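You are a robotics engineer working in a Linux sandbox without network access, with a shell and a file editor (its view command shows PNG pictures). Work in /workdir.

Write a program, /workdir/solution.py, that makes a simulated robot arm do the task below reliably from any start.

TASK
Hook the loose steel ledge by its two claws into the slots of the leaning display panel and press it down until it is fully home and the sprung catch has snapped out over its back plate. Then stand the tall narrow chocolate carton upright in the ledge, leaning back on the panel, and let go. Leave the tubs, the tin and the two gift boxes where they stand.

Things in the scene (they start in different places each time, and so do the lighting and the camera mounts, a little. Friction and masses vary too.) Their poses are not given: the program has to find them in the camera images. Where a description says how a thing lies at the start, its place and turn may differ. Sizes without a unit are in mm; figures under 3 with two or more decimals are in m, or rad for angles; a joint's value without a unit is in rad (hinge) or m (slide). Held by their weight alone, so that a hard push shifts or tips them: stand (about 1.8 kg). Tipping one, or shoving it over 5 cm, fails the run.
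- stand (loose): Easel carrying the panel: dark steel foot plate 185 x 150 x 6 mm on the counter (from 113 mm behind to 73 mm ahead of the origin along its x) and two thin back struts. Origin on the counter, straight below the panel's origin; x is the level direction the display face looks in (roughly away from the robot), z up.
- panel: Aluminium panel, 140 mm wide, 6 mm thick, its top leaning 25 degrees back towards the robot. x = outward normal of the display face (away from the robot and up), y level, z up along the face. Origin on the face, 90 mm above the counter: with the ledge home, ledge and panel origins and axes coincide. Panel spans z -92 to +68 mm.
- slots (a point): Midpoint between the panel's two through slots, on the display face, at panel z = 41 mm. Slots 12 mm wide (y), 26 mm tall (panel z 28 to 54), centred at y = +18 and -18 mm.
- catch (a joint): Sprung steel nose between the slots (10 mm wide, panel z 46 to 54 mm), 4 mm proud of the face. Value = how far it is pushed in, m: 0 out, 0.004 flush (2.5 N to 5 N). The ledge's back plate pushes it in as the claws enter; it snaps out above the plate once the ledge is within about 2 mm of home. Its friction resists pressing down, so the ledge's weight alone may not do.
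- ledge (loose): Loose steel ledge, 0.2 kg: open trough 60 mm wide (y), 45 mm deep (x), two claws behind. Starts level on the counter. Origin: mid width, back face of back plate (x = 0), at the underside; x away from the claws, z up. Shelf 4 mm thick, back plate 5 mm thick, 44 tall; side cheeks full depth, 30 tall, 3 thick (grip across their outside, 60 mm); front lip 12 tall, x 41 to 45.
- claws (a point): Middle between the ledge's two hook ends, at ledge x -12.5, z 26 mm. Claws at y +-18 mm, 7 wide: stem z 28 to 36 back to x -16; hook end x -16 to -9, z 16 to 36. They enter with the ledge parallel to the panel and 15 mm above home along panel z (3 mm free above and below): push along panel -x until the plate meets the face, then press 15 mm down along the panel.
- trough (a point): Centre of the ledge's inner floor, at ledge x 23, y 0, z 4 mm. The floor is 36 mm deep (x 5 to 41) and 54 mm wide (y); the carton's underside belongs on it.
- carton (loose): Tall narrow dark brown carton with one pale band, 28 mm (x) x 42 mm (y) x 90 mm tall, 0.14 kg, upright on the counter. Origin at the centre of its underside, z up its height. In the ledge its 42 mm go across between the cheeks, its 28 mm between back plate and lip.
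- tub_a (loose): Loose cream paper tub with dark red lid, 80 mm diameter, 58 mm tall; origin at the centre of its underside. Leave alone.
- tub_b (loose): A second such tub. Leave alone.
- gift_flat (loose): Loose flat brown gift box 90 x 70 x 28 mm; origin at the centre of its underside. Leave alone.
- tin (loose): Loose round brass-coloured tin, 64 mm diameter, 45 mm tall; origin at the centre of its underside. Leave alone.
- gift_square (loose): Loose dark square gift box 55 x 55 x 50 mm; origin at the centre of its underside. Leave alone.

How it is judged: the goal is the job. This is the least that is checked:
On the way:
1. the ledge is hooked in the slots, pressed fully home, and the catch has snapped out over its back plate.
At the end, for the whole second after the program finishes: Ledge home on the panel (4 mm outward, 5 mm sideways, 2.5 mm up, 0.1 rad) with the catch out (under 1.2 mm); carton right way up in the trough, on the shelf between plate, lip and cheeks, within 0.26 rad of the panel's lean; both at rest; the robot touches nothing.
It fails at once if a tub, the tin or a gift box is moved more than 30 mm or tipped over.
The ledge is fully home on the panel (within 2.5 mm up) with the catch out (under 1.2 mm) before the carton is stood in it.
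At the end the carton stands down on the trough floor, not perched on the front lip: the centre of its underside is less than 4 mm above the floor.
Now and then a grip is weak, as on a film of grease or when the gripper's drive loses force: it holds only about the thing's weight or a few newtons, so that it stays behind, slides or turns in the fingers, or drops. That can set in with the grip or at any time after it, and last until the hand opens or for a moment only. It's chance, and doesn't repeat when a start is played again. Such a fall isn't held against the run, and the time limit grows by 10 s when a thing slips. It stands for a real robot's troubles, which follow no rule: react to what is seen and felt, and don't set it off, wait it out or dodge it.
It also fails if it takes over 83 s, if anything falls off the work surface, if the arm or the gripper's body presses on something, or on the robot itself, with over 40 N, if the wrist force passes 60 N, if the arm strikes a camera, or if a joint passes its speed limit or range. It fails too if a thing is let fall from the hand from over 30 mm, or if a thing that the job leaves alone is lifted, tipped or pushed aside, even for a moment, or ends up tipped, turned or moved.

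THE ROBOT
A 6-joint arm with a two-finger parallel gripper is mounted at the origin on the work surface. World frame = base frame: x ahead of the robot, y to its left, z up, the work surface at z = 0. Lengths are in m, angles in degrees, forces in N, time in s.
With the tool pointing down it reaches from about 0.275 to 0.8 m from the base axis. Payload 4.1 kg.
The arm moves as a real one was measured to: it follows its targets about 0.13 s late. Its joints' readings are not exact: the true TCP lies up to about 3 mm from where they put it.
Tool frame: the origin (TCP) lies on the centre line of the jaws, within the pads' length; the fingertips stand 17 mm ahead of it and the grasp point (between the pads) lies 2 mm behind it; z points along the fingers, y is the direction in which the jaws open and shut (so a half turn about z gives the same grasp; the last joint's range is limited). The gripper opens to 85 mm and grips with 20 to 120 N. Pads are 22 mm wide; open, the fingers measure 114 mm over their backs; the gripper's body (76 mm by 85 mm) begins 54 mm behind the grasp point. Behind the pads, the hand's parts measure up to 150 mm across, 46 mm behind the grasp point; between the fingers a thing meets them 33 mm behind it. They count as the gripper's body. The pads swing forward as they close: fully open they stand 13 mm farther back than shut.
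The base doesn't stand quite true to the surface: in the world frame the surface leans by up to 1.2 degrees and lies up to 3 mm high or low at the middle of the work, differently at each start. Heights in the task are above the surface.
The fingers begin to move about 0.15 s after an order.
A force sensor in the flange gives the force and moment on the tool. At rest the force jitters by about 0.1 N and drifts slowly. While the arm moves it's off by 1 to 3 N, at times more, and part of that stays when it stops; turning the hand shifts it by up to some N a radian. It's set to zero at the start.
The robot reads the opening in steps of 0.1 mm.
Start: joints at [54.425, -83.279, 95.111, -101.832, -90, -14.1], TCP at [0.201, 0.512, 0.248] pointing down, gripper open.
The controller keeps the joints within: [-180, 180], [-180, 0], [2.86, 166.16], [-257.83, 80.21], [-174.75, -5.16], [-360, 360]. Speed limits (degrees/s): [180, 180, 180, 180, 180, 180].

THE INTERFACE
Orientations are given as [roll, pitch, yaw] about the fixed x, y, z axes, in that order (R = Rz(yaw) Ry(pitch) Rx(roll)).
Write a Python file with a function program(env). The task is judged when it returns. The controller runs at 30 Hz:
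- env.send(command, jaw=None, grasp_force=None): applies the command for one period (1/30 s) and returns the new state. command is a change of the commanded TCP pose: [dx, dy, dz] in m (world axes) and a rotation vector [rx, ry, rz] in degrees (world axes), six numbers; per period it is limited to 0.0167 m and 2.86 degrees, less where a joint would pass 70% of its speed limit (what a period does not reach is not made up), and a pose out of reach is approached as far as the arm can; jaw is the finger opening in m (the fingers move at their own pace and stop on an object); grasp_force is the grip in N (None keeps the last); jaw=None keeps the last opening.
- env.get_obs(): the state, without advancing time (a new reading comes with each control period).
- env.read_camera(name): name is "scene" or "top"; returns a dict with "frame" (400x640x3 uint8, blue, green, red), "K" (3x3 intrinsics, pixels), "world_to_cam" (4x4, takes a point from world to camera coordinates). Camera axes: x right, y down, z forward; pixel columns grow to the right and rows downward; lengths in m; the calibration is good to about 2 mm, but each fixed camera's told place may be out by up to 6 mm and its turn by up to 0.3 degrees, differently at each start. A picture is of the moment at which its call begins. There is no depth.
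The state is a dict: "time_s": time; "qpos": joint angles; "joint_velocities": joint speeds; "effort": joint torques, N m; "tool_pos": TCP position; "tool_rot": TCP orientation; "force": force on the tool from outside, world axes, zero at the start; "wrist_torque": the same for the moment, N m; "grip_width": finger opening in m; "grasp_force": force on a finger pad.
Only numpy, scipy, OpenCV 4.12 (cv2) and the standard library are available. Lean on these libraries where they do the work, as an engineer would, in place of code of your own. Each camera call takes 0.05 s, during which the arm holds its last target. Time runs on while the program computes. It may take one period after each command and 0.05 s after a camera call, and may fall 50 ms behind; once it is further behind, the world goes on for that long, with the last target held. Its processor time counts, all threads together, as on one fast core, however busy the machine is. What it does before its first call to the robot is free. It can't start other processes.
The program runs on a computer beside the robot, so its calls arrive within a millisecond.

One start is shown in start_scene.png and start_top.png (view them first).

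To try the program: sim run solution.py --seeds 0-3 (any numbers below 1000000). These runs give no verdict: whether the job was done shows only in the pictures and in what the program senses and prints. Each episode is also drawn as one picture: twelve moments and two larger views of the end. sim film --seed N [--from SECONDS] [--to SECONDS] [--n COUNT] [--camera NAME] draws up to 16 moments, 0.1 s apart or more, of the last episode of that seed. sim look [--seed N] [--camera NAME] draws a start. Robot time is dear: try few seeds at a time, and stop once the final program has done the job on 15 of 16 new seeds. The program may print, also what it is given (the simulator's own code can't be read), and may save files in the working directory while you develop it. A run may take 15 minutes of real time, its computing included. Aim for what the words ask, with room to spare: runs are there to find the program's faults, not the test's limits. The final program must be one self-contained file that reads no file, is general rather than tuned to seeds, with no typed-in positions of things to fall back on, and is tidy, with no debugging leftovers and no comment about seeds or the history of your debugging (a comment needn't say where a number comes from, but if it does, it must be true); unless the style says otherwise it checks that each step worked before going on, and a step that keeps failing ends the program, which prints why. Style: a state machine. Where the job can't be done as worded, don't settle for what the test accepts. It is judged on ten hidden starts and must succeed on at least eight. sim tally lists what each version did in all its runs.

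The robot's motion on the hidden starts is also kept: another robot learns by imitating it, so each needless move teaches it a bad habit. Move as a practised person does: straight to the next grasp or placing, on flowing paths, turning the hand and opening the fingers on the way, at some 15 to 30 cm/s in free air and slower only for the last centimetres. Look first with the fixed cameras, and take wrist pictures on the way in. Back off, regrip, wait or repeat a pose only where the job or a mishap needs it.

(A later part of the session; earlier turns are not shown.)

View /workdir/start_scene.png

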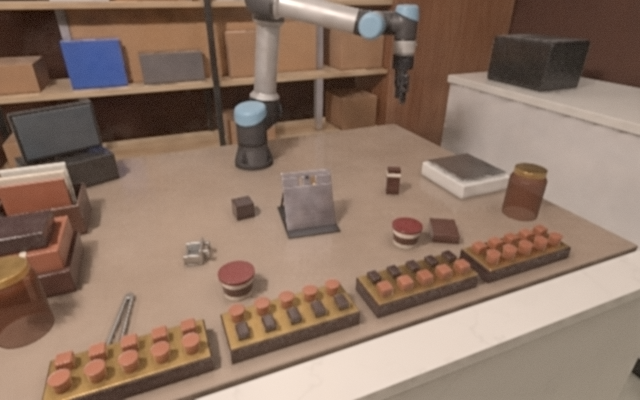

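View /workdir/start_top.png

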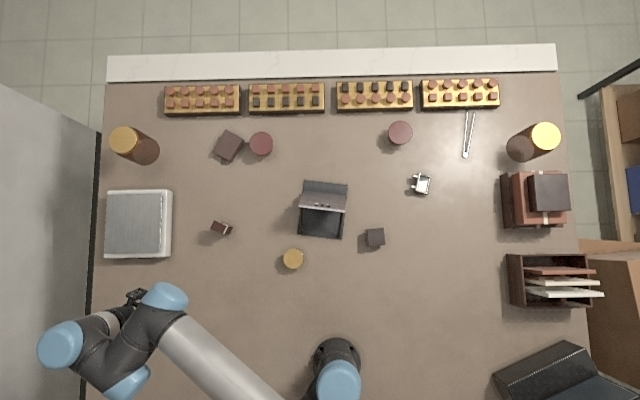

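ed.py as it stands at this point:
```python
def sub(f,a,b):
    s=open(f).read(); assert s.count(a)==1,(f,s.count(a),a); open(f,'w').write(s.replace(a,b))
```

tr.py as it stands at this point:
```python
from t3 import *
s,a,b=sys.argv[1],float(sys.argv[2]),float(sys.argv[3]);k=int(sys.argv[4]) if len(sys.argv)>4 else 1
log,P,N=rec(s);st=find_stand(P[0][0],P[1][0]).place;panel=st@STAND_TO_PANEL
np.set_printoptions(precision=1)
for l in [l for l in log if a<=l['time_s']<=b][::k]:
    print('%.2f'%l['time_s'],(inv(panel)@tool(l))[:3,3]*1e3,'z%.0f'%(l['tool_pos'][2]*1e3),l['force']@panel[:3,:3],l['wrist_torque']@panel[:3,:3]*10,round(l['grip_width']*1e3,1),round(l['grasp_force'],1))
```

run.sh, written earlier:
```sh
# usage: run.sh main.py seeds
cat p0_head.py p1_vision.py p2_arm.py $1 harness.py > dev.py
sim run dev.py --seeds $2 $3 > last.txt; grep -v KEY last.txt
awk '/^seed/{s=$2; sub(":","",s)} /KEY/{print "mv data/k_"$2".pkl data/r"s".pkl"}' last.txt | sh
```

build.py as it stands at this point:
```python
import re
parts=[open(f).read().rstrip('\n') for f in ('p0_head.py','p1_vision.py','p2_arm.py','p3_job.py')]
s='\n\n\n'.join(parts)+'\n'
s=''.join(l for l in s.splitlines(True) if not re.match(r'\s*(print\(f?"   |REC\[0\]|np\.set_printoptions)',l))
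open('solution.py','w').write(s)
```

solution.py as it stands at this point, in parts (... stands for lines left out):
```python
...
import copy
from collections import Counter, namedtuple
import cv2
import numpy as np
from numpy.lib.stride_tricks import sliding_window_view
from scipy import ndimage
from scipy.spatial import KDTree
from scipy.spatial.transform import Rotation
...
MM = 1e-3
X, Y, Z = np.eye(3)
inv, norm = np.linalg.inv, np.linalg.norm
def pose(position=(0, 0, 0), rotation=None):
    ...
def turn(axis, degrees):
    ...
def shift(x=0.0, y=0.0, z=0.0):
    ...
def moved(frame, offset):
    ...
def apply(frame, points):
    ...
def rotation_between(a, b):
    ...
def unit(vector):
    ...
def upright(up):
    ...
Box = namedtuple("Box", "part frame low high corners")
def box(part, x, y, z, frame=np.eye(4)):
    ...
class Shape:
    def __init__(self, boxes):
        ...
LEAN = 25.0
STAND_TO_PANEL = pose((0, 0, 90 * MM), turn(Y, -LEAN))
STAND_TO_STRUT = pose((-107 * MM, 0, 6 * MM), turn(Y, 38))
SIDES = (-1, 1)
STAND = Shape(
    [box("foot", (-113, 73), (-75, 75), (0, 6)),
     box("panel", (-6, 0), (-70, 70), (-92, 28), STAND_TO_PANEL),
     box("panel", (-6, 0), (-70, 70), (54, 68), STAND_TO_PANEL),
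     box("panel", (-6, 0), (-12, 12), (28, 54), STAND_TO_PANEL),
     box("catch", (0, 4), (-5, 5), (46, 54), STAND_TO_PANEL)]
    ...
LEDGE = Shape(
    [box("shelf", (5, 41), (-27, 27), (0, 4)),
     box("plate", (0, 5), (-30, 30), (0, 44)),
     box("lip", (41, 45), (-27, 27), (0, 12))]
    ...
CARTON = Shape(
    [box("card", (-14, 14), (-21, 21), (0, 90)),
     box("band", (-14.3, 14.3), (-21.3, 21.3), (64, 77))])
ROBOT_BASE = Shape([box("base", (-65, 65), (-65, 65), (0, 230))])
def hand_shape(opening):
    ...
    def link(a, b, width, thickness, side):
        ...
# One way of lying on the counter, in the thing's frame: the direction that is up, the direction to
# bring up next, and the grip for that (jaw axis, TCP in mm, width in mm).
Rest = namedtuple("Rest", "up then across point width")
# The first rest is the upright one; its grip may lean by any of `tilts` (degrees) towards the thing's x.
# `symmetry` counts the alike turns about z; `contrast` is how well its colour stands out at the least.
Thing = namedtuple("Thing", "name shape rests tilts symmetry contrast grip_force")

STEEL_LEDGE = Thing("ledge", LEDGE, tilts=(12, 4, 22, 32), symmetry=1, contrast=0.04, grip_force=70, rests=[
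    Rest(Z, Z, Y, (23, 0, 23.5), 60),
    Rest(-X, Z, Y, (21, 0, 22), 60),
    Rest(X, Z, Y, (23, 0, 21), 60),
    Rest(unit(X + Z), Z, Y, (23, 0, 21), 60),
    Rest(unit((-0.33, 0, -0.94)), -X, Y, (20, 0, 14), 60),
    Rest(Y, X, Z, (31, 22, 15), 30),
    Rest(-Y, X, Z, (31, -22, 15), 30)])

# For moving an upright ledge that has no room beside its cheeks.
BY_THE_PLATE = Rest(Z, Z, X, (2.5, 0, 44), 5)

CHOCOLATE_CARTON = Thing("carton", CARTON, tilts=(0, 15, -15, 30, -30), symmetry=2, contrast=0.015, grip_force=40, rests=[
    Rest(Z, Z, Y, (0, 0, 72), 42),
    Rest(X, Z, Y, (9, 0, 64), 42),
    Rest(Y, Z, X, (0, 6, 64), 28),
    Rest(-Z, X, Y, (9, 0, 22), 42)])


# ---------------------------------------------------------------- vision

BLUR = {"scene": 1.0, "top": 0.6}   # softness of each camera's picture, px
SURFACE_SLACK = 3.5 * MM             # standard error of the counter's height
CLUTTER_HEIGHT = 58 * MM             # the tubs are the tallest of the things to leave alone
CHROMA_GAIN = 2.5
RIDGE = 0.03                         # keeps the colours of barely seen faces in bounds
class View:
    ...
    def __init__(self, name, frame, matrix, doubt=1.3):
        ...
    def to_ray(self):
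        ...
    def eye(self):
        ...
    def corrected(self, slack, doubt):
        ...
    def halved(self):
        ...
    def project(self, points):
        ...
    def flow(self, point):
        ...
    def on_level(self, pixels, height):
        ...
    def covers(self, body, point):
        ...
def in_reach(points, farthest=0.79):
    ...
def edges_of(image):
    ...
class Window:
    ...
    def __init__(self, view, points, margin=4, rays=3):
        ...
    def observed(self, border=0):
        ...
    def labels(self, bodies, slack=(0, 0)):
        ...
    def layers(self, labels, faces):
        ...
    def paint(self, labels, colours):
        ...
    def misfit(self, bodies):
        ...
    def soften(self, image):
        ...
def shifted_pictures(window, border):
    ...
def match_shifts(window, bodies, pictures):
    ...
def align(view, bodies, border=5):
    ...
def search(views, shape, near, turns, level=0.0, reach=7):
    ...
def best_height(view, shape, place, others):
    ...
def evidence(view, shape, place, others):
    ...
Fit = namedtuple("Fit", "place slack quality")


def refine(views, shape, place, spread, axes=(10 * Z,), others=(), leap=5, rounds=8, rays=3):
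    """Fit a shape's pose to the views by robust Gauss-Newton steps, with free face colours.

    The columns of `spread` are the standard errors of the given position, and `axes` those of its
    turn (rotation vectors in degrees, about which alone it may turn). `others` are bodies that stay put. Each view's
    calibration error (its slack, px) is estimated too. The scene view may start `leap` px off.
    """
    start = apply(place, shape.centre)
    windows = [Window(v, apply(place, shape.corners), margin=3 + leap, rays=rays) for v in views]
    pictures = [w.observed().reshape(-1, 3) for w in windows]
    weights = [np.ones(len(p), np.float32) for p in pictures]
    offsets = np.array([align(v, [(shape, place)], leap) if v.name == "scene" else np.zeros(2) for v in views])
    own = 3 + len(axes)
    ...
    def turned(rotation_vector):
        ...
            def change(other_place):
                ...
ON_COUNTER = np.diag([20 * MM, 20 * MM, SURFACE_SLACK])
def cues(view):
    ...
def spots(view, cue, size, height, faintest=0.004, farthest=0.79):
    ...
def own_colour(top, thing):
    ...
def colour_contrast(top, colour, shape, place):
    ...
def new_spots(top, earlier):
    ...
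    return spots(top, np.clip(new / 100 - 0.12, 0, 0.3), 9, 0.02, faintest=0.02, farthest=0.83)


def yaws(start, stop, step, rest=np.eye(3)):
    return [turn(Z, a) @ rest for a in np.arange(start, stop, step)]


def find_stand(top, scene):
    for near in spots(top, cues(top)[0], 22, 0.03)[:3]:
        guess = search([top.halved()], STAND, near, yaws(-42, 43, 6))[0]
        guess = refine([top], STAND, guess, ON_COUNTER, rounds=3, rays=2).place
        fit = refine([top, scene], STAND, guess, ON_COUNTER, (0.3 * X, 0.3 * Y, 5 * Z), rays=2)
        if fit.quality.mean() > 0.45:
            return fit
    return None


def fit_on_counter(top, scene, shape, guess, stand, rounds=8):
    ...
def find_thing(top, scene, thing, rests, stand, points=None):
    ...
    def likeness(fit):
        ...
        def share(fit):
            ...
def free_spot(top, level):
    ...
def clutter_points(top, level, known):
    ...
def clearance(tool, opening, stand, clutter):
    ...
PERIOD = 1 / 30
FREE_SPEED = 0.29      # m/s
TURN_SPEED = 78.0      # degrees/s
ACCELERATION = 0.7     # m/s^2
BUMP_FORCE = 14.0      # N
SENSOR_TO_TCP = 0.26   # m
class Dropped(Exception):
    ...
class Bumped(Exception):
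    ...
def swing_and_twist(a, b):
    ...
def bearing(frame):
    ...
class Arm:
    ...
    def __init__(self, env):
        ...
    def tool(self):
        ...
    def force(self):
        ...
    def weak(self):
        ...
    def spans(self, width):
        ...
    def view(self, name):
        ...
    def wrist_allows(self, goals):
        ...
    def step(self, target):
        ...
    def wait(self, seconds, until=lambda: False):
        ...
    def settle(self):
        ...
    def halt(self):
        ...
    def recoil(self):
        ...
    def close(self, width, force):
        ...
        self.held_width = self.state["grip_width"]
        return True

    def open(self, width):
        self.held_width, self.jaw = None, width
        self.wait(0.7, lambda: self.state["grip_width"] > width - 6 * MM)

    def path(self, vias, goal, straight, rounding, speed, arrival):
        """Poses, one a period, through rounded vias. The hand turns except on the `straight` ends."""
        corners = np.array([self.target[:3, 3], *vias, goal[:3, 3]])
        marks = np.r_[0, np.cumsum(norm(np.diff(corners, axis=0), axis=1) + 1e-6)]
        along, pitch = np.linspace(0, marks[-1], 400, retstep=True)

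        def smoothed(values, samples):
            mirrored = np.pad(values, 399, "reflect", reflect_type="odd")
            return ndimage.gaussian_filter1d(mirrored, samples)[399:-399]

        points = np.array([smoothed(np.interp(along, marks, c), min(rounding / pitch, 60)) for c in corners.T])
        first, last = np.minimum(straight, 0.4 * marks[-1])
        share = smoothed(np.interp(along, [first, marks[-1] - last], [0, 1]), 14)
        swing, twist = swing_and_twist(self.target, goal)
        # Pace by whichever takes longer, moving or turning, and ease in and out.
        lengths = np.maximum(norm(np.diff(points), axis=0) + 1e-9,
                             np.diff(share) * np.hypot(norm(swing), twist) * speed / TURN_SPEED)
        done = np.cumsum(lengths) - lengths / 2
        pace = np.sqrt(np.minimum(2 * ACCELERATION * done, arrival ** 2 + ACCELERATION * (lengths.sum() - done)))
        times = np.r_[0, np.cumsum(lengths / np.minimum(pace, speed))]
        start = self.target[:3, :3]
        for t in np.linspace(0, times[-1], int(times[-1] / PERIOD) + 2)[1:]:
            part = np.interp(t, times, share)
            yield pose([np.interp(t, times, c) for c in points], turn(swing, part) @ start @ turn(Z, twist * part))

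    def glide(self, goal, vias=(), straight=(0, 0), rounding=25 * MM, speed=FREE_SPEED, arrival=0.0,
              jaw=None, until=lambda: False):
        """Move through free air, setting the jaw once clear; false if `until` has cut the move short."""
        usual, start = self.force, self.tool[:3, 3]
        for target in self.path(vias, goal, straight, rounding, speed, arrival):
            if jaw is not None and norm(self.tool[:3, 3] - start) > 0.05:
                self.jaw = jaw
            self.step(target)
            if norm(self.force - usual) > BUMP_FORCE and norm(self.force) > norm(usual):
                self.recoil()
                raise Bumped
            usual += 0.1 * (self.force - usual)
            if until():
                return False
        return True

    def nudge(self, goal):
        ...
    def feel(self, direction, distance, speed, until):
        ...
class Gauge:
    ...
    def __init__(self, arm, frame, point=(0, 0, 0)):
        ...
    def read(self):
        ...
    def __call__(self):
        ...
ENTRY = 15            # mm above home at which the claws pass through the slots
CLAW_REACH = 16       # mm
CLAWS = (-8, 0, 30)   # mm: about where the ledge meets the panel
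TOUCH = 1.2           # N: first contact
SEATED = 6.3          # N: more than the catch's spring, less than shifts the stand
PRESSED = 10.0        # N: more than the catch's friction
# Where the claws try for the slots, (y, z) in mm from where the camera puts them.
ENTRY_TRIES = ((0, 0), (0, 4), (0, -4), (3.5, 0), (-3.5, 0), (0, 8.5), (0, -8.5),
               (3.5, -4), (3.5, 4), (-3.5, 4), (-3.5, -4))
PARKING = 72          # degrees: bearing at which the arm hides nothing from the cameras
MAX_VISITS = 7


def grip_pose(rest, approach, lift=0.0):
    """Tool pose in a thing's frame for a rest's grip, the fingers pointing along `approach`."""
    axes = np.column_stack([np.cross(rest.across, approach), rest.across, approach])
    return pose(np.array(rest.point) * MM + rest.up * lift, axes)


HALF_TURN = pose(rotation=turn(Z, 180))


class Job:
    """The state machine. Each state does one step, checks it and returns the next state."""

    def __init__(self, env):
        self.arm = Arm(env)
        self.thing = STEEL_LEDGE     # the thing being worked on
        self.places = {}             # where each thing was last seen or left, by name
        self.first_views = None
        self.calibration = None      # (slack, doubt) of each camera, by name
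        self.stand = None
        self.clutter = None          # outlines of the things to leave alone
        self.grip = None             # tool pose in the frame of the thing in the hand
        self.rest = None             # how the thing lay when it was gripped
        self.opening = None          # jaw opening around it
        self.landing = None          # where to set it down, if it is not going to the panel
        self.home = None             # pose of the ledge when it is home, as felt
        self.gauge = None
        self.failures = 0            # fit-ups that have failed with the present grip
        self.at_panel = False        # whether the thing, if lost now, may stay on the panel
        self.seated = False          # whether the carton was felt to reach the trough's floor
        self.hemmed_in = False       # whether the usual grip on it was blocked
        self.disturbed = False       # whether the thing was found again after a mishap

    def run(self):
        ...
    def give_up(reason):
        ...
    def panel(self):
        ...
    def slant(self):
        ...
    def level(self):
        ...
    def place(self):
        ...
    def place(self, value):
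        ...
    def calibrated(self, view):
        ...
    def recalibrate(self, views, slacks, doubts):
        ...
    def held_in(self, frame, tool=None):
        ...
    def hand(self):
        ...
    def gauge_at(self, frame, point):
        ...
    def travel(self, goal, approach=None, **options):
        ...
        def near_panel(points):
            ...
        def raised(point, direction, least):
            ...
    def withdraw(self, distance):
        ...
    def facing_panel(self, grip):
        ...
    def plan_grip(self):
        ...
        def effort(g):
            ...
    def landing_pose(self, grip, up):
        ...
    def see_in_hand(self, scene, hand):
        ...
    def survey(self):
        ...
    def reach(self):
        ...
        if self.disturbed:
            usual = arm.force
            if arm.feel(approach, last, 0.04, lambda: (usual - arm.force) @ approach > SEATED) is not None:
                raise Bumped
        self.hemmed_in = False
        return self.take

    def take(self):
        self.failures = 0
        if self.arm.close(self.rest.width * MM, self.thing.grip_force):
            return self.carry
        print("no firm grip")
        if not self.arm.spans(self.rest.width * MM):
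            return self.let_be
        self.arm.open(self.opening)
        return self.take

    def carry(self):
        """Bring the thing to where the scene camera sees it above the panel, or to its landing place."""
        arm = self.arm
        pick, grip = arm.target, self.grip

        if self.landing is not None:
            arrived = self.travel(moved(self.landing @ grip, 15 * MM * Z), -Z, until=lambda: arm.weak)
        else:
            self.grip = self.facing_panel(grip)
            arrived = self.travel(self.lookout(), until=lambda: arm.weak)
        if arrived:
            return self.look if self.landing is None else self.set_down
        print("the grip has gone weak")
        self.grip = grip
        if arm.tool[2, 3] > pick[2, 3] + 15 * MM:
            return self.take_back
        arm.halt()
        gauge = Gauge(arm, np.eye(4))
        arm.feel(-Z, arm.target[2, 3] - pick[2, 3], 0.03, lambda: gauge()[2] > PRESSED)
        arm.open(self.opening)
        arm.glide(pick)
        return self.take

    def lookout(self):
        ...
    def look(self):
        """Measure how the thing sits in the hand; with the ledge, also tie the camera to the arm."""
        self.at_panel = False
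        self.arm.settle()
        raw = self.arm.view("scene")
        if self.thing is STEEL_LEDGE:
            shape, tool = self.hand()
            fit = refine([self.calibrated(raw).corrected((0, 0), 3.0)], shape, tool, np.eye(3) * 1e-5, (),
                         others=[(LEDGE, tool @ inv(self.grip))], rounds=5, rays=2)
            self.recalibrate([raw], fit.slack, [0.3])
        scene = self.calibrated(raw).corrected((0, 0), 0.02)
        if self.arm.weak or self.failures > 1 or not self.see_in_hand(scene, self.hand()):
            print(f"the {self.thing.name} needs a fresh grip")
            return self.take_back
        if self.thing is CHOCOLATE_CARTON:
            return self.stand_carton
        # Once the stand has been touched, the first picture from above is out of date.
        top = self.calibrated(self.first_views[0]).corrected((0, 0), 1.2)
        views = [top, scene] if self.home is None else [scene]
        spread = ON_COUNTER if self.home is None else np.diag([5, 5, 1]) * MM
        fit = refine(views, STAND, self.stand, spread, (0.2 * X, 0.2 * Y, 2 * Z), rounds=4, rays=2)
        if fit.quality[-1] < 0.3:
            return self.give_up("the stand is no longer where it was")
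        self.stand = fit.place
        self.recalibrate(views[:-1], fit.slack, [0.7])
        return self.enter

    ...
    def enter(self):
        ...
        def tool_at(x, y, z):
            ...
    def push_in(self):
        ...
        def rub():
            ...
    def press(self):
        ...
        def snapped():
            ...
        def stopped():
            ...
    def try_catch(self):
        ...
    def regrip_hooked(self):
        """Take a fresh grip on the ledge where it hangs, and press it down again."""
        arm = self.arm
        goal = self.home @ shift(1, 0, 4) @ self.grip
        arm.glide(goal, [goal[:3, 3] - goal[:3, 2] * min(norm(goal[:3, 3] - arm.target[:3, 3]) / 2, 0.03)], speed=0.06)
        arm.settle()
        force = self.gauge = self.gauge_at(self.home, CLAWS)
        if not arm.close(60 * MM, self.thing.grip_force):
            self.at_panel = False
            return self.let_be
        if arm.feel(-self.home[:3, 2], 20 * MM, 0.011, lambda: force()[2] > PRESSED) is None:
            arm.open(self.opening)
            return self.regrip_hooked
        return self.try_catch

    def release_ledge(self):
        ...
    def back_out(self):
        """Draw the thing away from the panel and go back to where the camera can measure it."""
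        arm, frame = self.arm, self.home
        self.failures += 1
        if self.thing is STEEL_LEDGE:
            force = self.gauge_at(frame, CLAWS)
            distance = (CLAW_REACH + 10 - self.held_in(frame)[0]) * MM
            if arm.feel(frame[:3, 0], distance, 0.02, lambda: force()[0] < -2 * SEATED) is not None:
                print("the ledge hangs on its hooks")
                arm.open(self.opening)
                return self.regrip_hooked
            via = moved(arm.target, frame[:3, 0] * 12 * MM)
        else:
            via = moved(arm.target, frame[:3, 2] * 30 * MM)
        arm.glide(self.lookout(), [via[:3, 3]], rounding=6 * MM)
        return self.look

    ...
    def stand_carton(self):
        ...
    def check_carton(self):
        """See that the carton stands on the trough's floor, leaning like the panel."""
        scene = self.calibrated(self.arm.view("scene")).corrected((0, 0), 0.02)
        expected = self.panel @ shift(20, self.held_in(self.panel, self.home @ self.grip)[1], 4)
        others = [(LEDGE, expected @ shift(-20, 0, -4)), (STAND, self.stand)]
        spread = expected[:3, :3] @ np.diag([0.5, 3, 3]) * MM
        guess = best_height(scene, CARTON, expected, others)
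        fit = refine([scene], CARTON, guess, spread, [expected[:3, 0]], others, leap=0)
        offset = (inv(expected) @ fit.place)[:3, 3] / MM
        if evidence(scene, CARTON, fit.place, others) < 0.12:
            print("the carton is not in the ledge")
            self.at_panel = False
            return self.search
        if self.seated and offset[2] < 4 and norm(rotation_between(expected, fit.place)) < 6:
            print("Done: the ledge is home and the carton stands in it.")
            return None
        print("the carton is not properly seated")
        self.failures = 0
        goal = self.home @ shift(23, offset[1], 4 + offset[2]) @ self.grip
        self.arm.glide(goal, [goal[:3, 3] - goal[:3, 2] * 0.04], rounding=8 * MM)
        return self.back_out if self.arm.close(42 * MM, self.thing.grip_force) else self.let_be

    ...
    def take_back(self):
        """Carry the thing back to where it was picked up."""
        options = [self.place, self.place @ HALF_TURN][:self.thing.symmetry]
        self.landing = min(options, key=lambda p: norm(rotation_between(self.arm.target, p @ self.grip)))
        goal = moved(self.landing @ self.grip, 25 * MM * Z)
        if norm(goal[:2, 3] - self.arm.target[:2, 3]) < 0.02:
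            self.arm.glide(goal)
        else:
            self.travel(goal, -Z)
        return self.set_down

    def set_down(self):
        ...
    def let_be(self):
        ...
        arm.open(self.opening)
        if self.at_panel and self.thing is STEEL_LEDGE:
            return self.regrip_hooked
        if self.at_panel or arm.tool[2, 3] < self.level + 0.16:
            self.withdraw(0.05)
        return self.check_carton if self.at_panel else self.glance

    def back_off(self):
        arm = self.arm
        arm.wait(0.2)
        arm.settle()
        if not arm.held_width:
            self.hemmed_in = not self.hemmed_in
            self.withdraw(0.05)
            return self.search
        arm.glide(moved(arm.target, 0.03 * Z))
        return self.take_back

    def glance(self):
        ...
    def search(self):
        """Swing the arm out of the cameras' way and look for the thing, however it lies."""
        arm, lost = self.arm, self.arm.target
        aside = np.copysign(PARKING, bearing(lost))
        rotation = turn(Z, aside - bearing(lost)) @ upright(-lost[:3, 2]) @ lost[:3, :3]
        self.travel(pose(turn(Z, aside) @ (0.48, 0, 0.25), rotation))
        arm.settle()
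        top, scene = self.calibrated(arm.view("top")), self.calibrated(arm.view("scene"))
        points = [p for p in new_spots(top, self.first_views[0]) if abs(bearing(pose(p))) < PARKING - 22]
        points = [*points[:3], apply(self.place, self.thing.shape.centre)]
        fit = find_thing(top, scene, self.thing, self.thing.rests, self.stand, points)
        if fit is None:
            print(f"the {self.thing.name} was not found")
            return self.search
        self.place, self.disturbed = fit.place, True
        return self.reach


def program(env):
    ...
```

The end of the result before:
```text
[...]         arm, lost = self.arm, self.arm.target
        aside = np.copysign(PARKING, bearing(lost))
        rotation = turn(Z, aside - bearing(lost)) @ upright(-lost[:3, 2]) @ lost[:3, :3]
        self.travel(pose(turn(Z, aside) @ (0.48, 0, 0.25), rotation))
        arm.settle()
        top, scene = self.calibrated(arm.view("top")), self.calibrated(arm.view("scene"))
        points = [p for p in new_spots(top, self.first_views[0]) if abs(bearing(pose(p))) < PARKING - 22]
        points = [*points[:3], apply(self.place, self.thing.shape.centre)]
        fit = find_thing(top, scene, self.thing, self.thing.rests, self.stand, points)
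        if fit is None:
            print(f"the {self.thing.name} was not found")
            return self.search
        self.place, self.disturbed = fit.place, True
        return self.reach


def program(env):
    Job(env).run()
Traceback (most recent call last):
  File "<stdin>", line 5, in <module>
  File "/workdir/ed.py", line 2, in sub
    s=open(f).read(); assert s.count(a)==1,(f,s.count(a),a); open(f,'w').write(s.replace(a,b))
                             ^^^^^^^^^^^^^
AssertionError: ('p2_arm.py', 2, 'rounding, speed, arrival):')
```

```bash
cd /workdir; python3 - <<'E'
from ed import sub
J='p3_job.py';V='p1_vision.py';A='p2_arm.py';H='p0_head.py'
s=open(A).read().replace("rounding, speed, arrival):","rounding, speed):");open(A,'w').write(s)
sub(A,"np.sqrt(np.minimum(2 * ACCELERATION * done, arrival ** 2 + ACCELERATION * (lengths.sum() - done)))","np.sqrt(ACCELERATION * np.minimum(2 * done, lengths.sum() - done))")
sub(A,'''speed=FREE_SPEED, arrival=0.0,
              jaw=None, until=lambda: False):''','''speed=FREE_SPEED, jaw=None,
              until=lambda: False):''')
sub(H,'''CHOCOLATE_CARTON = Thing("carton", CARTON, tilts=(0, 15, -15, 30, -30), symmetry=2, contrast=0.015, grip_force=40, rests=[
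    Rest(Z, Z, Y, (0, 0, 72), 42),
    Rest(X, Z, Y, (9, 0, 64), 42),
    Rest(Y, Z, X, (0, 6, 64), 28),
    Rest(-Z, X, Y, (9, 0, 22), 42)])''','''CHOCOLATE_CARTON = Thing(
    "carton", CARTON, tilts=(0, 15, -15, 30, -30), symmetry=2, contrast=0.015, grip_force=40,
    rests=[Rest(Z, Z, Y, (0, 0, 72), 42),
           Rest(X, Z, Y, (9, 0, 64), 42),
           Rest(Y, Z, X, (0, 6, 64), 28),
           Rest(-Z, X, Y, (9, 0, 22), 42)])''')
s=open(H).read();a=s.index('STEEL_LEDGE = Thing');b=s.index('# For moving an upright')
s=s[:a]+'''STEEL_LEDGE = Thing(
    "ledge", LEDGE, tilts=(12, 4, 22, 32), symmetry=1, contrast=0.04, grip_force=70,
    rests=[Rest(Z, Z, Y, (23, 0, 23.5), 60),
           Rest(-X, Z, Y, (21, 0, 22), 60),
           Rest(X, Z, Y, (23, 0, 21), 60),
           Rest(unit(X + Z), Z, Y, (23, 0, 21), 60),
           Rest(unit((-0.33, 0, -0.94)), -X, Y, (20, 0, 14), 60),
           Rest(Y, X, Z, (31, 22, 15), 30),
           Rest(-Y, X, Z, (31, -22, 15), 30)])

'''+s[b:];open(H,'w').write(s)
sub(J,'''        options = [self.place, self.place @ HALF_TURN][:self.thing.symmetry]
        self.landing = min(options, key=lambda p: norm(rotation_between(self.arm.target, p @ self.grip)))
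        goal = moved(self.landing @ self.grip, 25 * MM * Z)
''','''        self.landing, self.at_panel = self.pick @ inv(self.grip), False
        goal = moved(self.pick, 25 * MM * Z)
''')
sub(J,'''        pick, grip = arm.target, self.grip

''','''        pick, grip = self.pick, self.grip
''')
sub(J,'''    def take(self):
        self.failures = 0
''','''    def take(self):
        """Close the fingers and make sure that they hold the thing firmly."""
        self.pick, self.failures = self.arm.target, 0
''')
sub(J,'''        self.rest = None  ''','''        self.pick = None             # tool pose at which it was picked up
        self.rest = None  ''')
sub(J,'''            via = moved(arm.target, frame[:3, 0] * 12 * MM)
''','''            self.at_panel = False
            via = moved(arm.target, frame[:3, 0] * 12 * MM)
''')
sub(J,'''            self.at_panel = False
            return self.let_be
''','''            self.at_panel = arm.spans(60 * MM)
            return self.let_be
''')
sub(J,'''            print("the carton is not in the ledge")
            self.at_panel = False
''','''            print("the carton is not in the ledge")
''')
sub(J,'''        arm, lost = self.arm, self.arm.target
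''','''        arm, lost, self.at_panel = self.arm, self.arm.target, False
''')
sub(J,'''    def back_off(self):
''','''    def back_off(self):
        """Get clear after a bump; then look again, or put back what is held."""
''')
sub(J,'''        arm.glide(goal, [goal[:3, 3] - goal[:3, 2] * min(norm(goal[:3, 3] - arm.target[:3, 3]) / 2, 0.03)], speed=0.06)
''','''        run_in = min(norm(goal[:3, 3] - arm.target[:3, 3]) / 2, 0.03)
        arm.glide(goal, [goal[:3, 3] - goal[:3, 2] * run_in], speed=0.06)
''')
sub(J,'''MAX_VISITS = 7
''','''MAX_VISITS = 7
HALF_TURN = pose(rotation=turn(Z, 180))
''')
sub(J,'''HALF_TURN = pose(rotation=turn(Z, 180))


class Job''','''class Job''')
sub(V,'''    turn (rotation vectors in degrees, about which alone it may turn). `others` are bodies that stay put. Each view's
    calibration error (its slack, px) is estimated too. The scene view may start `leap` px off.''','''    turn (rotation vectors in degrees, about which alone it may turn). `others` are bodies that stay
    put. Each view's calibration error (its slack, px) is estimated too. The scene view may start
    `leap` px off.''')
sub(V,'''def find_stand(top, scene):
''','''def find_stand(top, scene):
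    """Fit of the stand at the clearest large grey spot that it suits, or None."""
''')
E
python3 build.py; python3 -m pyflakes solution.py; awk 'length>120{print FILENAME":"FNR": "length}' solution.py; sim run solution.py --seeds 100-103 | grep -vE "printed"
```

```text
seed 100: ran (20.22 s, 0.5 s of it while the program computed)
  peaks (forces smoothed over 0.04 s; joint_speed as a share of its limit): {'wrist_N': 17.39, 'joint_speed': 0.56}
      0.0 s  survey (ledge)
      0.1 s  reach (ledge)
      2.6 s  take (ledge)
      3.0 s  carry (ledge)
      5.7 s  look (ledge)
      5.8 s  enter (ledge)
      9.2 s  press (ledge)
     10.2 s  release_ledge (ledge)
     10.7 s  reach (carton)
     12.6 s  take (carton)
     13.0 s  carry (carton)
     14.8 s  look (carton)
     14.9 s  stand_carton (carton)
     18.9 s  check_carton (carton)
    Done: the ledge is home and the carton stands in it.
seed 101: ran (22.63 s, 0.58 s of it while the program computed)
  peaks (forces smoothed over 0.04 s; joint_speed as a share of its limit): {'wrist_N': 18.04, 'joint_speed': 0.29}
      0.0 s  survey (ledge)
      0.1 s  reach (ledge)
      4.9 s  take (ledge)
      5.3 s  carry (ledge)
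      7.9 s  look (ledge)
      8.1 s  enter (ledge)
     11.3 s  press (ledge)
     12.2 s  release_ledge (ledge)
     12.7 s  reach (carton)
     14.8 s  take (carton)
     15.2 s  carry (carton)
     17.1 s  look (carton)
     17.2 s  stand_carton (carton)
     21.2 s  check_carton (carton)
    Done: the ledge is home and the carton stands in it.
seed 102: ran (24.13 s, 0.55 s of it while the program computed)
  peaks (forces smoothed over 0.04 s; joint_speed as a share of its limit): {'wrist_N': 15.34, 'joint_speed': 0.56}
      0.0 s  survey (ledge)
      0.1 s  reach (ledge)
      4.8 s  take (ledge)
      5.2 s  carry (ledge)
      7.9 s  look (ledge)
      8.1 s  enter (ledge)
     11.6 s  press (ledge)
     12.5 s  release_ledge (ledge)
     13.0 s  reach (carton)
     15.1 s  take (carton)
     15.5 s  carry (carton)
    the grip has gone weak
     16.4 s  take (carton)
     16.8 s  carry (carton)
     18.7 s  look (carton)
     18.8 s  stand_carton (carton)
     22.8 s  check_carton (carton)
    Done: the ledge is home and the carton stands in it.
seed 103: ran (45.66 s, 1.24 s of it while the program computed)
  peaks (forces smoothed over 0.04 s; joint_speed as a share of its limit): {'wrist_N': 16.15, 'joint_speed': 0.54}
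      0.0 s  survey (ledge)
      0.1 s  reach (ledge)
      3.4 s  take (ledge)
      3.7 s  carry (ledge)
      6.1 s  look (ledge)
      6.3 s  enter (ledge)
     11.2 s  press (ledge)
     12.4 s  try_catch (ledge)
    the catch does not hold the ledge
     13.8 s  back_out (ledge)
     15.9 s  look (ledge)
    the ledge needs a fresh grip
     16.1 s  take_back (ledge)
     18.4 s  set_down (ledge)
     20.9 s  glance (ledge)
     20.9 s  reach (ledge)
     22.2 s  take (ledge)
     22.6 s  carry (ledge)
    the grip has gone weak
     22.9 s  take_back (ledge)
     23.4 s  set_down (ledge)
     25.9 s  glance (ledge)
     25.9 s  reach (ledge)
     27.2 s  take (ledge)
     27.6 s  carry (ledge)
     29.9 s  look (ledge)
     30.1 s  enter (ledge)
     33.3 s  press (ledge)
     34.4 s  release_ledge (ledge)
     34.8 s  reach (carton)
     37.4 s  take (carton)
     37.8 s  carry (carton)
     40.3 s  look (carton)
     40.4 s  stand_carton (carton)
     44.3 s  check_carton (carton)
    Done: the ledge is home and the carton stands in it.
seed 100 drawn, picture: /workdir/pics/film_129_100.png
seed 101 drawn, picture: /workdir/pics/film_129_101.png
seed 102 drawn, picture: /workdir/pics/film_129_102.png
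seed 103 drawn, picture: /workdir/pics/film_129_103.png
4 run
```

View /workdir/pics/film_129_103.png

```bash
cd /workdir; sh run.sh p3_job.py 103 | grep -vE "printed" | head -40; python3 tr.py 103 7.5 14 3
```

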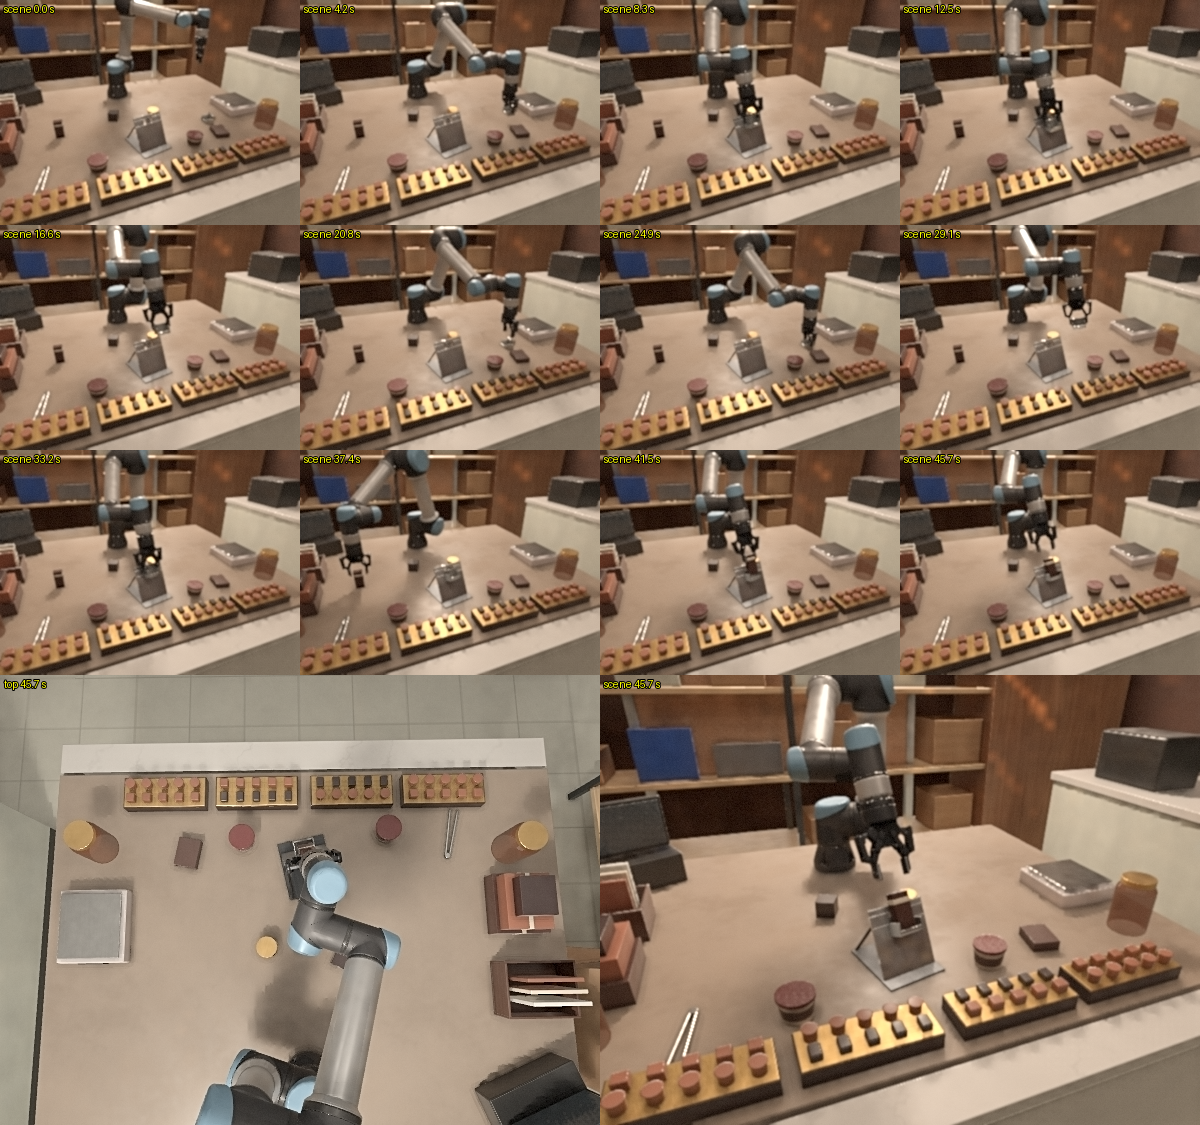

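```text
seed 103: ran (21.97 s, 1.25 s of it while the program computed)
  peaks (forces smoothed over 0.04 s; joint_speed as a share of its limit): {'wrist_N': 13.35, 'joint_speed': 0.53}
      0.0 s  survey (ledge)
      0.1 s  reach (ledge)
      3.4 s  take (ledge)
      3.8 s  carry (ledge)
      6.1 s  look (ledge)
       hand [[-1.03  0.19]] [0.56] raw [[-3.5   1.42]]
       in hand: slid 1.2 turned 4.9 q [0.45] [0.5]
       stand moved [0.3  2.29 0.35] [0.85 0.75] [ 0.72  0.17  0.   -0.  ]
      6.3 s  enter (ledge)
       entry 0 0 [-0.24  0.61 14.96] [ 3.88 -0.27 -2.57]
      9.6 s  press (ledge)
       press 14.929889236715686 14.976461025359912 True True
     10.6 s  release_ledge (ledge)
       release [ 1.22 -0.3  -0.64]
     11.0 s  reach (carton)
     13.6 s  take (carton)
     14.0 s  carry (carton)
     16.5 s  look (carton)
       in hand: slid -0.1 turned 2.7 q [0.57] [0.63]
     16.6 s  stand_carton (carton)
       back [18.13 -0.   22.03] True
       floor [18.67  0.02  4.98] True
       release [ 2.46 -0.66 -0.38]
     20.6 s  check_carton (carton)
       check [-0.01 -1.06  0.  ] 0.5167363736724148 [0.69] 0.4991257715198818
    Done: the ledge is home and the carton stands in it.
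seed 103 drawn, picture: /workdir/pics/film_130_103.png
1 run
7.51 [52.6 -4.2 41. ] z147 [-2.6  2.6 -0.9] [1.2 8.2 0. ] 58.5 77.4
7.61 [51.8 -3.8 41. ] z146 [-2.2  1.8 -0.9] [ 0.9  8.  -0.1] 58.5 77.4
7.71 [50.  -2.8 41. ] z146 [-2.9  1.3 -1.8] [0.6 8.4 0.2] 58.5 77.4
7.81 [48.1 -1.7 41. ] z145 [-2.5  1.8 -1.2] [0.7 8.5 0.3] 58.5 77.4
7.91 [46.2 -0.6 41. ] z144 [-2.5  1.8 -0.8] [0.8 8.3 0.1] 58.5 77.4
8.01 [44.2  0.5 41. ] z143 [-2.8  1.7 -0.9] [0.7 8.6 0.4] 58.5 77.4
8.11 [42.2  1.7 41. ] z142 [-2.9  1.5 -0.6] [1.  8.5 0.2] 58.5 77.4
8.21 [40.2  2.3 41. ] z141 [-2.8  1.7 -0.8] [1.1 8.4 0.1] 58.5 77.4
8.31 [38.2  2.6 41. ] z141 [-2.4  1.4 -1.5] [0.7 8.4 0.2] 58.5 77.4
8.41 [36.2  2.6 41. ] z140 [-2.6  2.9 -0.6] [1.1 8.5 0.1] 58.5 77.4
8.51 [34.2  2.6 41. ] z139 [-2.8  2.4 -0.9] [0.9 8.4 0.1] 58.5 77.4
8.61 [32.2  2.6 41. ] z138 [-3.   2.2 -0.7] [1.1 8.7 0.3] 58.5 77.4
8.71 [30.2  2.6 41. ] z137 [-2.8  2.7 -1.3] [1.2 8.6 0.2] 58.5 77.4
8.81 [28.4  2.6 41.1] z136 [ 0.1  2.9 -3.5] [0.7 0.7 0.2] 58.5 77.4
8.91 [28.4  2.7 41.1] z136 [ 0.9  2.5 -1.7] [0.8 0.5 0.1] 58.5 77.4
9.01 [28.2  2.6 41.1] z136 [ 1.2  1.7 -0.9] [0.4 0.6 0.3] 58.5 77.4
9.11 [27.4  2.6 41.1] z136 [ 1.8  2.4 -1.5] [-0.2 -0.8  0.3] 58.5 77.4
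9.21 [26.6  2.6 41.1] z136 [ 2.4  1.7 -2.3] [-0.4 -2.4  0.3] 58.5 77.4
9.31 [25.8  2.6 41.1] z135 [ 2.7  2.  -2.8] [-0.4 -3.9  0.4] 58.5 77.4
9.41 [25.4  2.6 41.3] z135 [ 4.9  2.4 -4.7] [ -1.1 -13.    1.5] 58.5 77.0
9.51 [26.1  2.7 41.2] z135 [ 1.   2.3 -3.9] [ 0.6 -3.3  0.3] 58.5 77.2
9.61 [26.5  2.7 41.2] z136 [ 0.6  3.2 -3.5] [ 0.4 -2.1  0.5] 58.5 77.2
9.71 [26.8  2.6 40.5] z135 [1.  3.3 1.2] [ 1.4 -0.4  0.3] 58.5 77.6
9.81 [26.8  2.6 38.4] z133 [0.2 2.4 1.9] [1.2 0.2 0.6] 58.5 77.6
9.91 [26.8  2.6 36. ] z131 [0.9 2.5 0.9] [0.8 0.2 0.7] 58.5 77.6
10.01 [26.8  2.6 33.5] z129 [1.7 2.2 0.6] [ 1.  -0.1  0.2] 58.5 77.6
10.11 [26.7  2.6 31.5] z127 [1.3 2.8 1.1] [1.1 0.3 0.4] 58.5 77.6
10.21 [26.8  2.6 30.1] z126 [0.1 2.9 1.8] [1.2 0.5 0.4] 58.5 77.6
10.31 [26.8  2.6 29. ] z125 [0.8 2.4 1.2] [1.2 0.5 0.2] 58.5 77.6
10.41 [26.3  2.7 27.6] z123 [-3.3  2.3 -1.7] [1.2 9.  0.2] 58.5 77.5
10.51 [26.2  2.7 26.4] z122 [-4.   2.8  3.1] [ 1.7 13.8 -0.2] 58.5 78.0
10.61 [26.2  2.6 25.9] z122 [-8.2  5.2 13.9] [ 5.4 28.2 -1.8] 58.5 79.3
10.71 [26.   2.6 26.6] z122 [-2.5  2.6  0.1] [0.9 7.7 0.3] 58.5 77.5
10.81 [25.7  2.7 26.7] z122 [-2.2  2.3 -2. ] [0.5 4.2 1. ] 58.5 77.3
10.91 [25.7  2.7 26.8] z122 [-1.3  2.1 -2.1] [0.5 3.3 1. ] 58.5 77.3
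11.01 [25.7  2.6 26.8] z122 [-2.2  2.5  0.7] [1.3 7.  0.4] 69.0 0.0
11.11 [25.6  2.6 27. ] z122 [-2.3  2.6  0.6] [1.1 7.  0.4] 75.0 0.0
11.21 [25.7  2.7 29.7] z125 [-1.3  3.3 -0.3] [1.  6.9 0.1] 75.0 0.0
11.31 [26.2  2.6 38.2] z133 [-0.8  2.8 -1.4] [1.1 6.5 0.1] 75.0 0.0
11.41 [27.   2.1 53.4] z147 [-1.9  4.9 -2. ] [1.3 6.4 0.1] 75.0 0.0
11.51 [26.  -1.3 74.8] z166 [-0.6  2.5 -1.6] [2.4 5.8 0.3] 75.0 0.0
11.61 [ 17.9 -13.8  95.2] z181 [-2.3  5.5  1.2] [ 2.   5.5 -0. ] 75.0 0.0
11.71 [  3.3 -32.9 108.2] z186 [-4.   3.2 -1.1] [1.3 6.  0.3] 73.6 0.0
11.81 [-13.2 -54.  117.4] z187 [-1.9  2.5  0.4] [1.  5.7 0.1] 64.1 0.0
11.91 [-30.2 -75.5 125.7] z187 [-3.5  2.9 -0.9] [1.  5.7 0.2] 63.9 0.0
12.01 [-47.4 -97.2 133.7] z187 [-1.9  3.5  0.5] [1.3 5.5 0.1] 63.9 0.0
12.11 [ -64.7 -118.8  141.2] z186 [-2.1  3.5 -0.6] [1.3 4.7 0. ] 63.9 0.0
12.21 [ -82.3 -140.4  148.1] z185 [-1.3  3.5  1.3] [1.  4.4 0.1] 63.9 0.0
12.31 [-100.1 -162.   154.6] z183 [-3.3  4.2 -0.1] [1.3 4.  0. ] 63.9 0.0
12.41 [-117.9 -183.6  160.9] z181 [-0.3  2.7  0.4] [1.  3.5 0.1] 63.9 0.0
12.51 [-135.8 -205.2  167.3] z179 [-1.   6.5 -1.1] [ 1.3  3.1 -0.1] 63.9 0.0
12.61 [-153.6 -226.8  173.7] z177 [-0.5  3.5 -0.7] [ 0.9  2.5 -0.2] 63.9 0.0
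12.71 [-171.4 -248.4  180. ] z175 [-1.4  2.9 -0.3] [ 0.9  2.4 -0. ] 63.9 0.0
12.81 [-189.3 -270.   186.4] z173 [-1.4  1.8 -0.5] [ 1.1  1.8 -0.2] 63.9 0.0
12.91 [-207.3 -291.6  192.1] z171 [-3.6  2.8  2.6] [1.  2.  0.1] 63.9 0.0
13.01 [-225.8 -311.1  192.4] z163 [-1.4  1.4  1.4] [-0.4  2.2  0.3] 63.9 0.0
13.11 [-241.9 -322.1  181.1] z146 [-1.6  0.1  2.2] [-0.1  2.1  0.5] 63.9 0.0
13.21 [-253.5 -325.7  164.5] z126 [-2.2  4.2  0.9] [0.8 1.  0.1] 63.9 0.0
13.31 [-261.9 -326.5  148.8] z108 [-0.3  1.1  0.5] [0.7 0.7 0.1] 63.9 0.0
13.41 [-268.4 -326.7  135.6] z93 [-0.9  2.5 -0.1] [ 1.1  0.5 -0.2] 63.9 0.0
13.51 [-273.3 -326.7  125.5] z82 [-2.2  2.6  1.1] [ 0.9  0.6 -0.1] 63.9 0.0
13.61 [-276.6 -326.8  118.5] z74 [-1.9  2.7  0.1] [ 1.1  0.7 -0.1] 63.9 0.0
13.71 [-278.5 -326.7  114.5] z70 [-0.8  1.4  0.6] [ 1.1  0.6 -0.1] 63.9 0.0
13.81 [-279.2 -326.8  113.2] z68 [-1.7  1.9  0.7] [1.  0.7 0.1] 62.6 0.0
13.91 [-279.2 -326.8  112.9] z68 [-1.8  2.1  0.5] [0.9 0.7 0.1] 48.4 0.0
```

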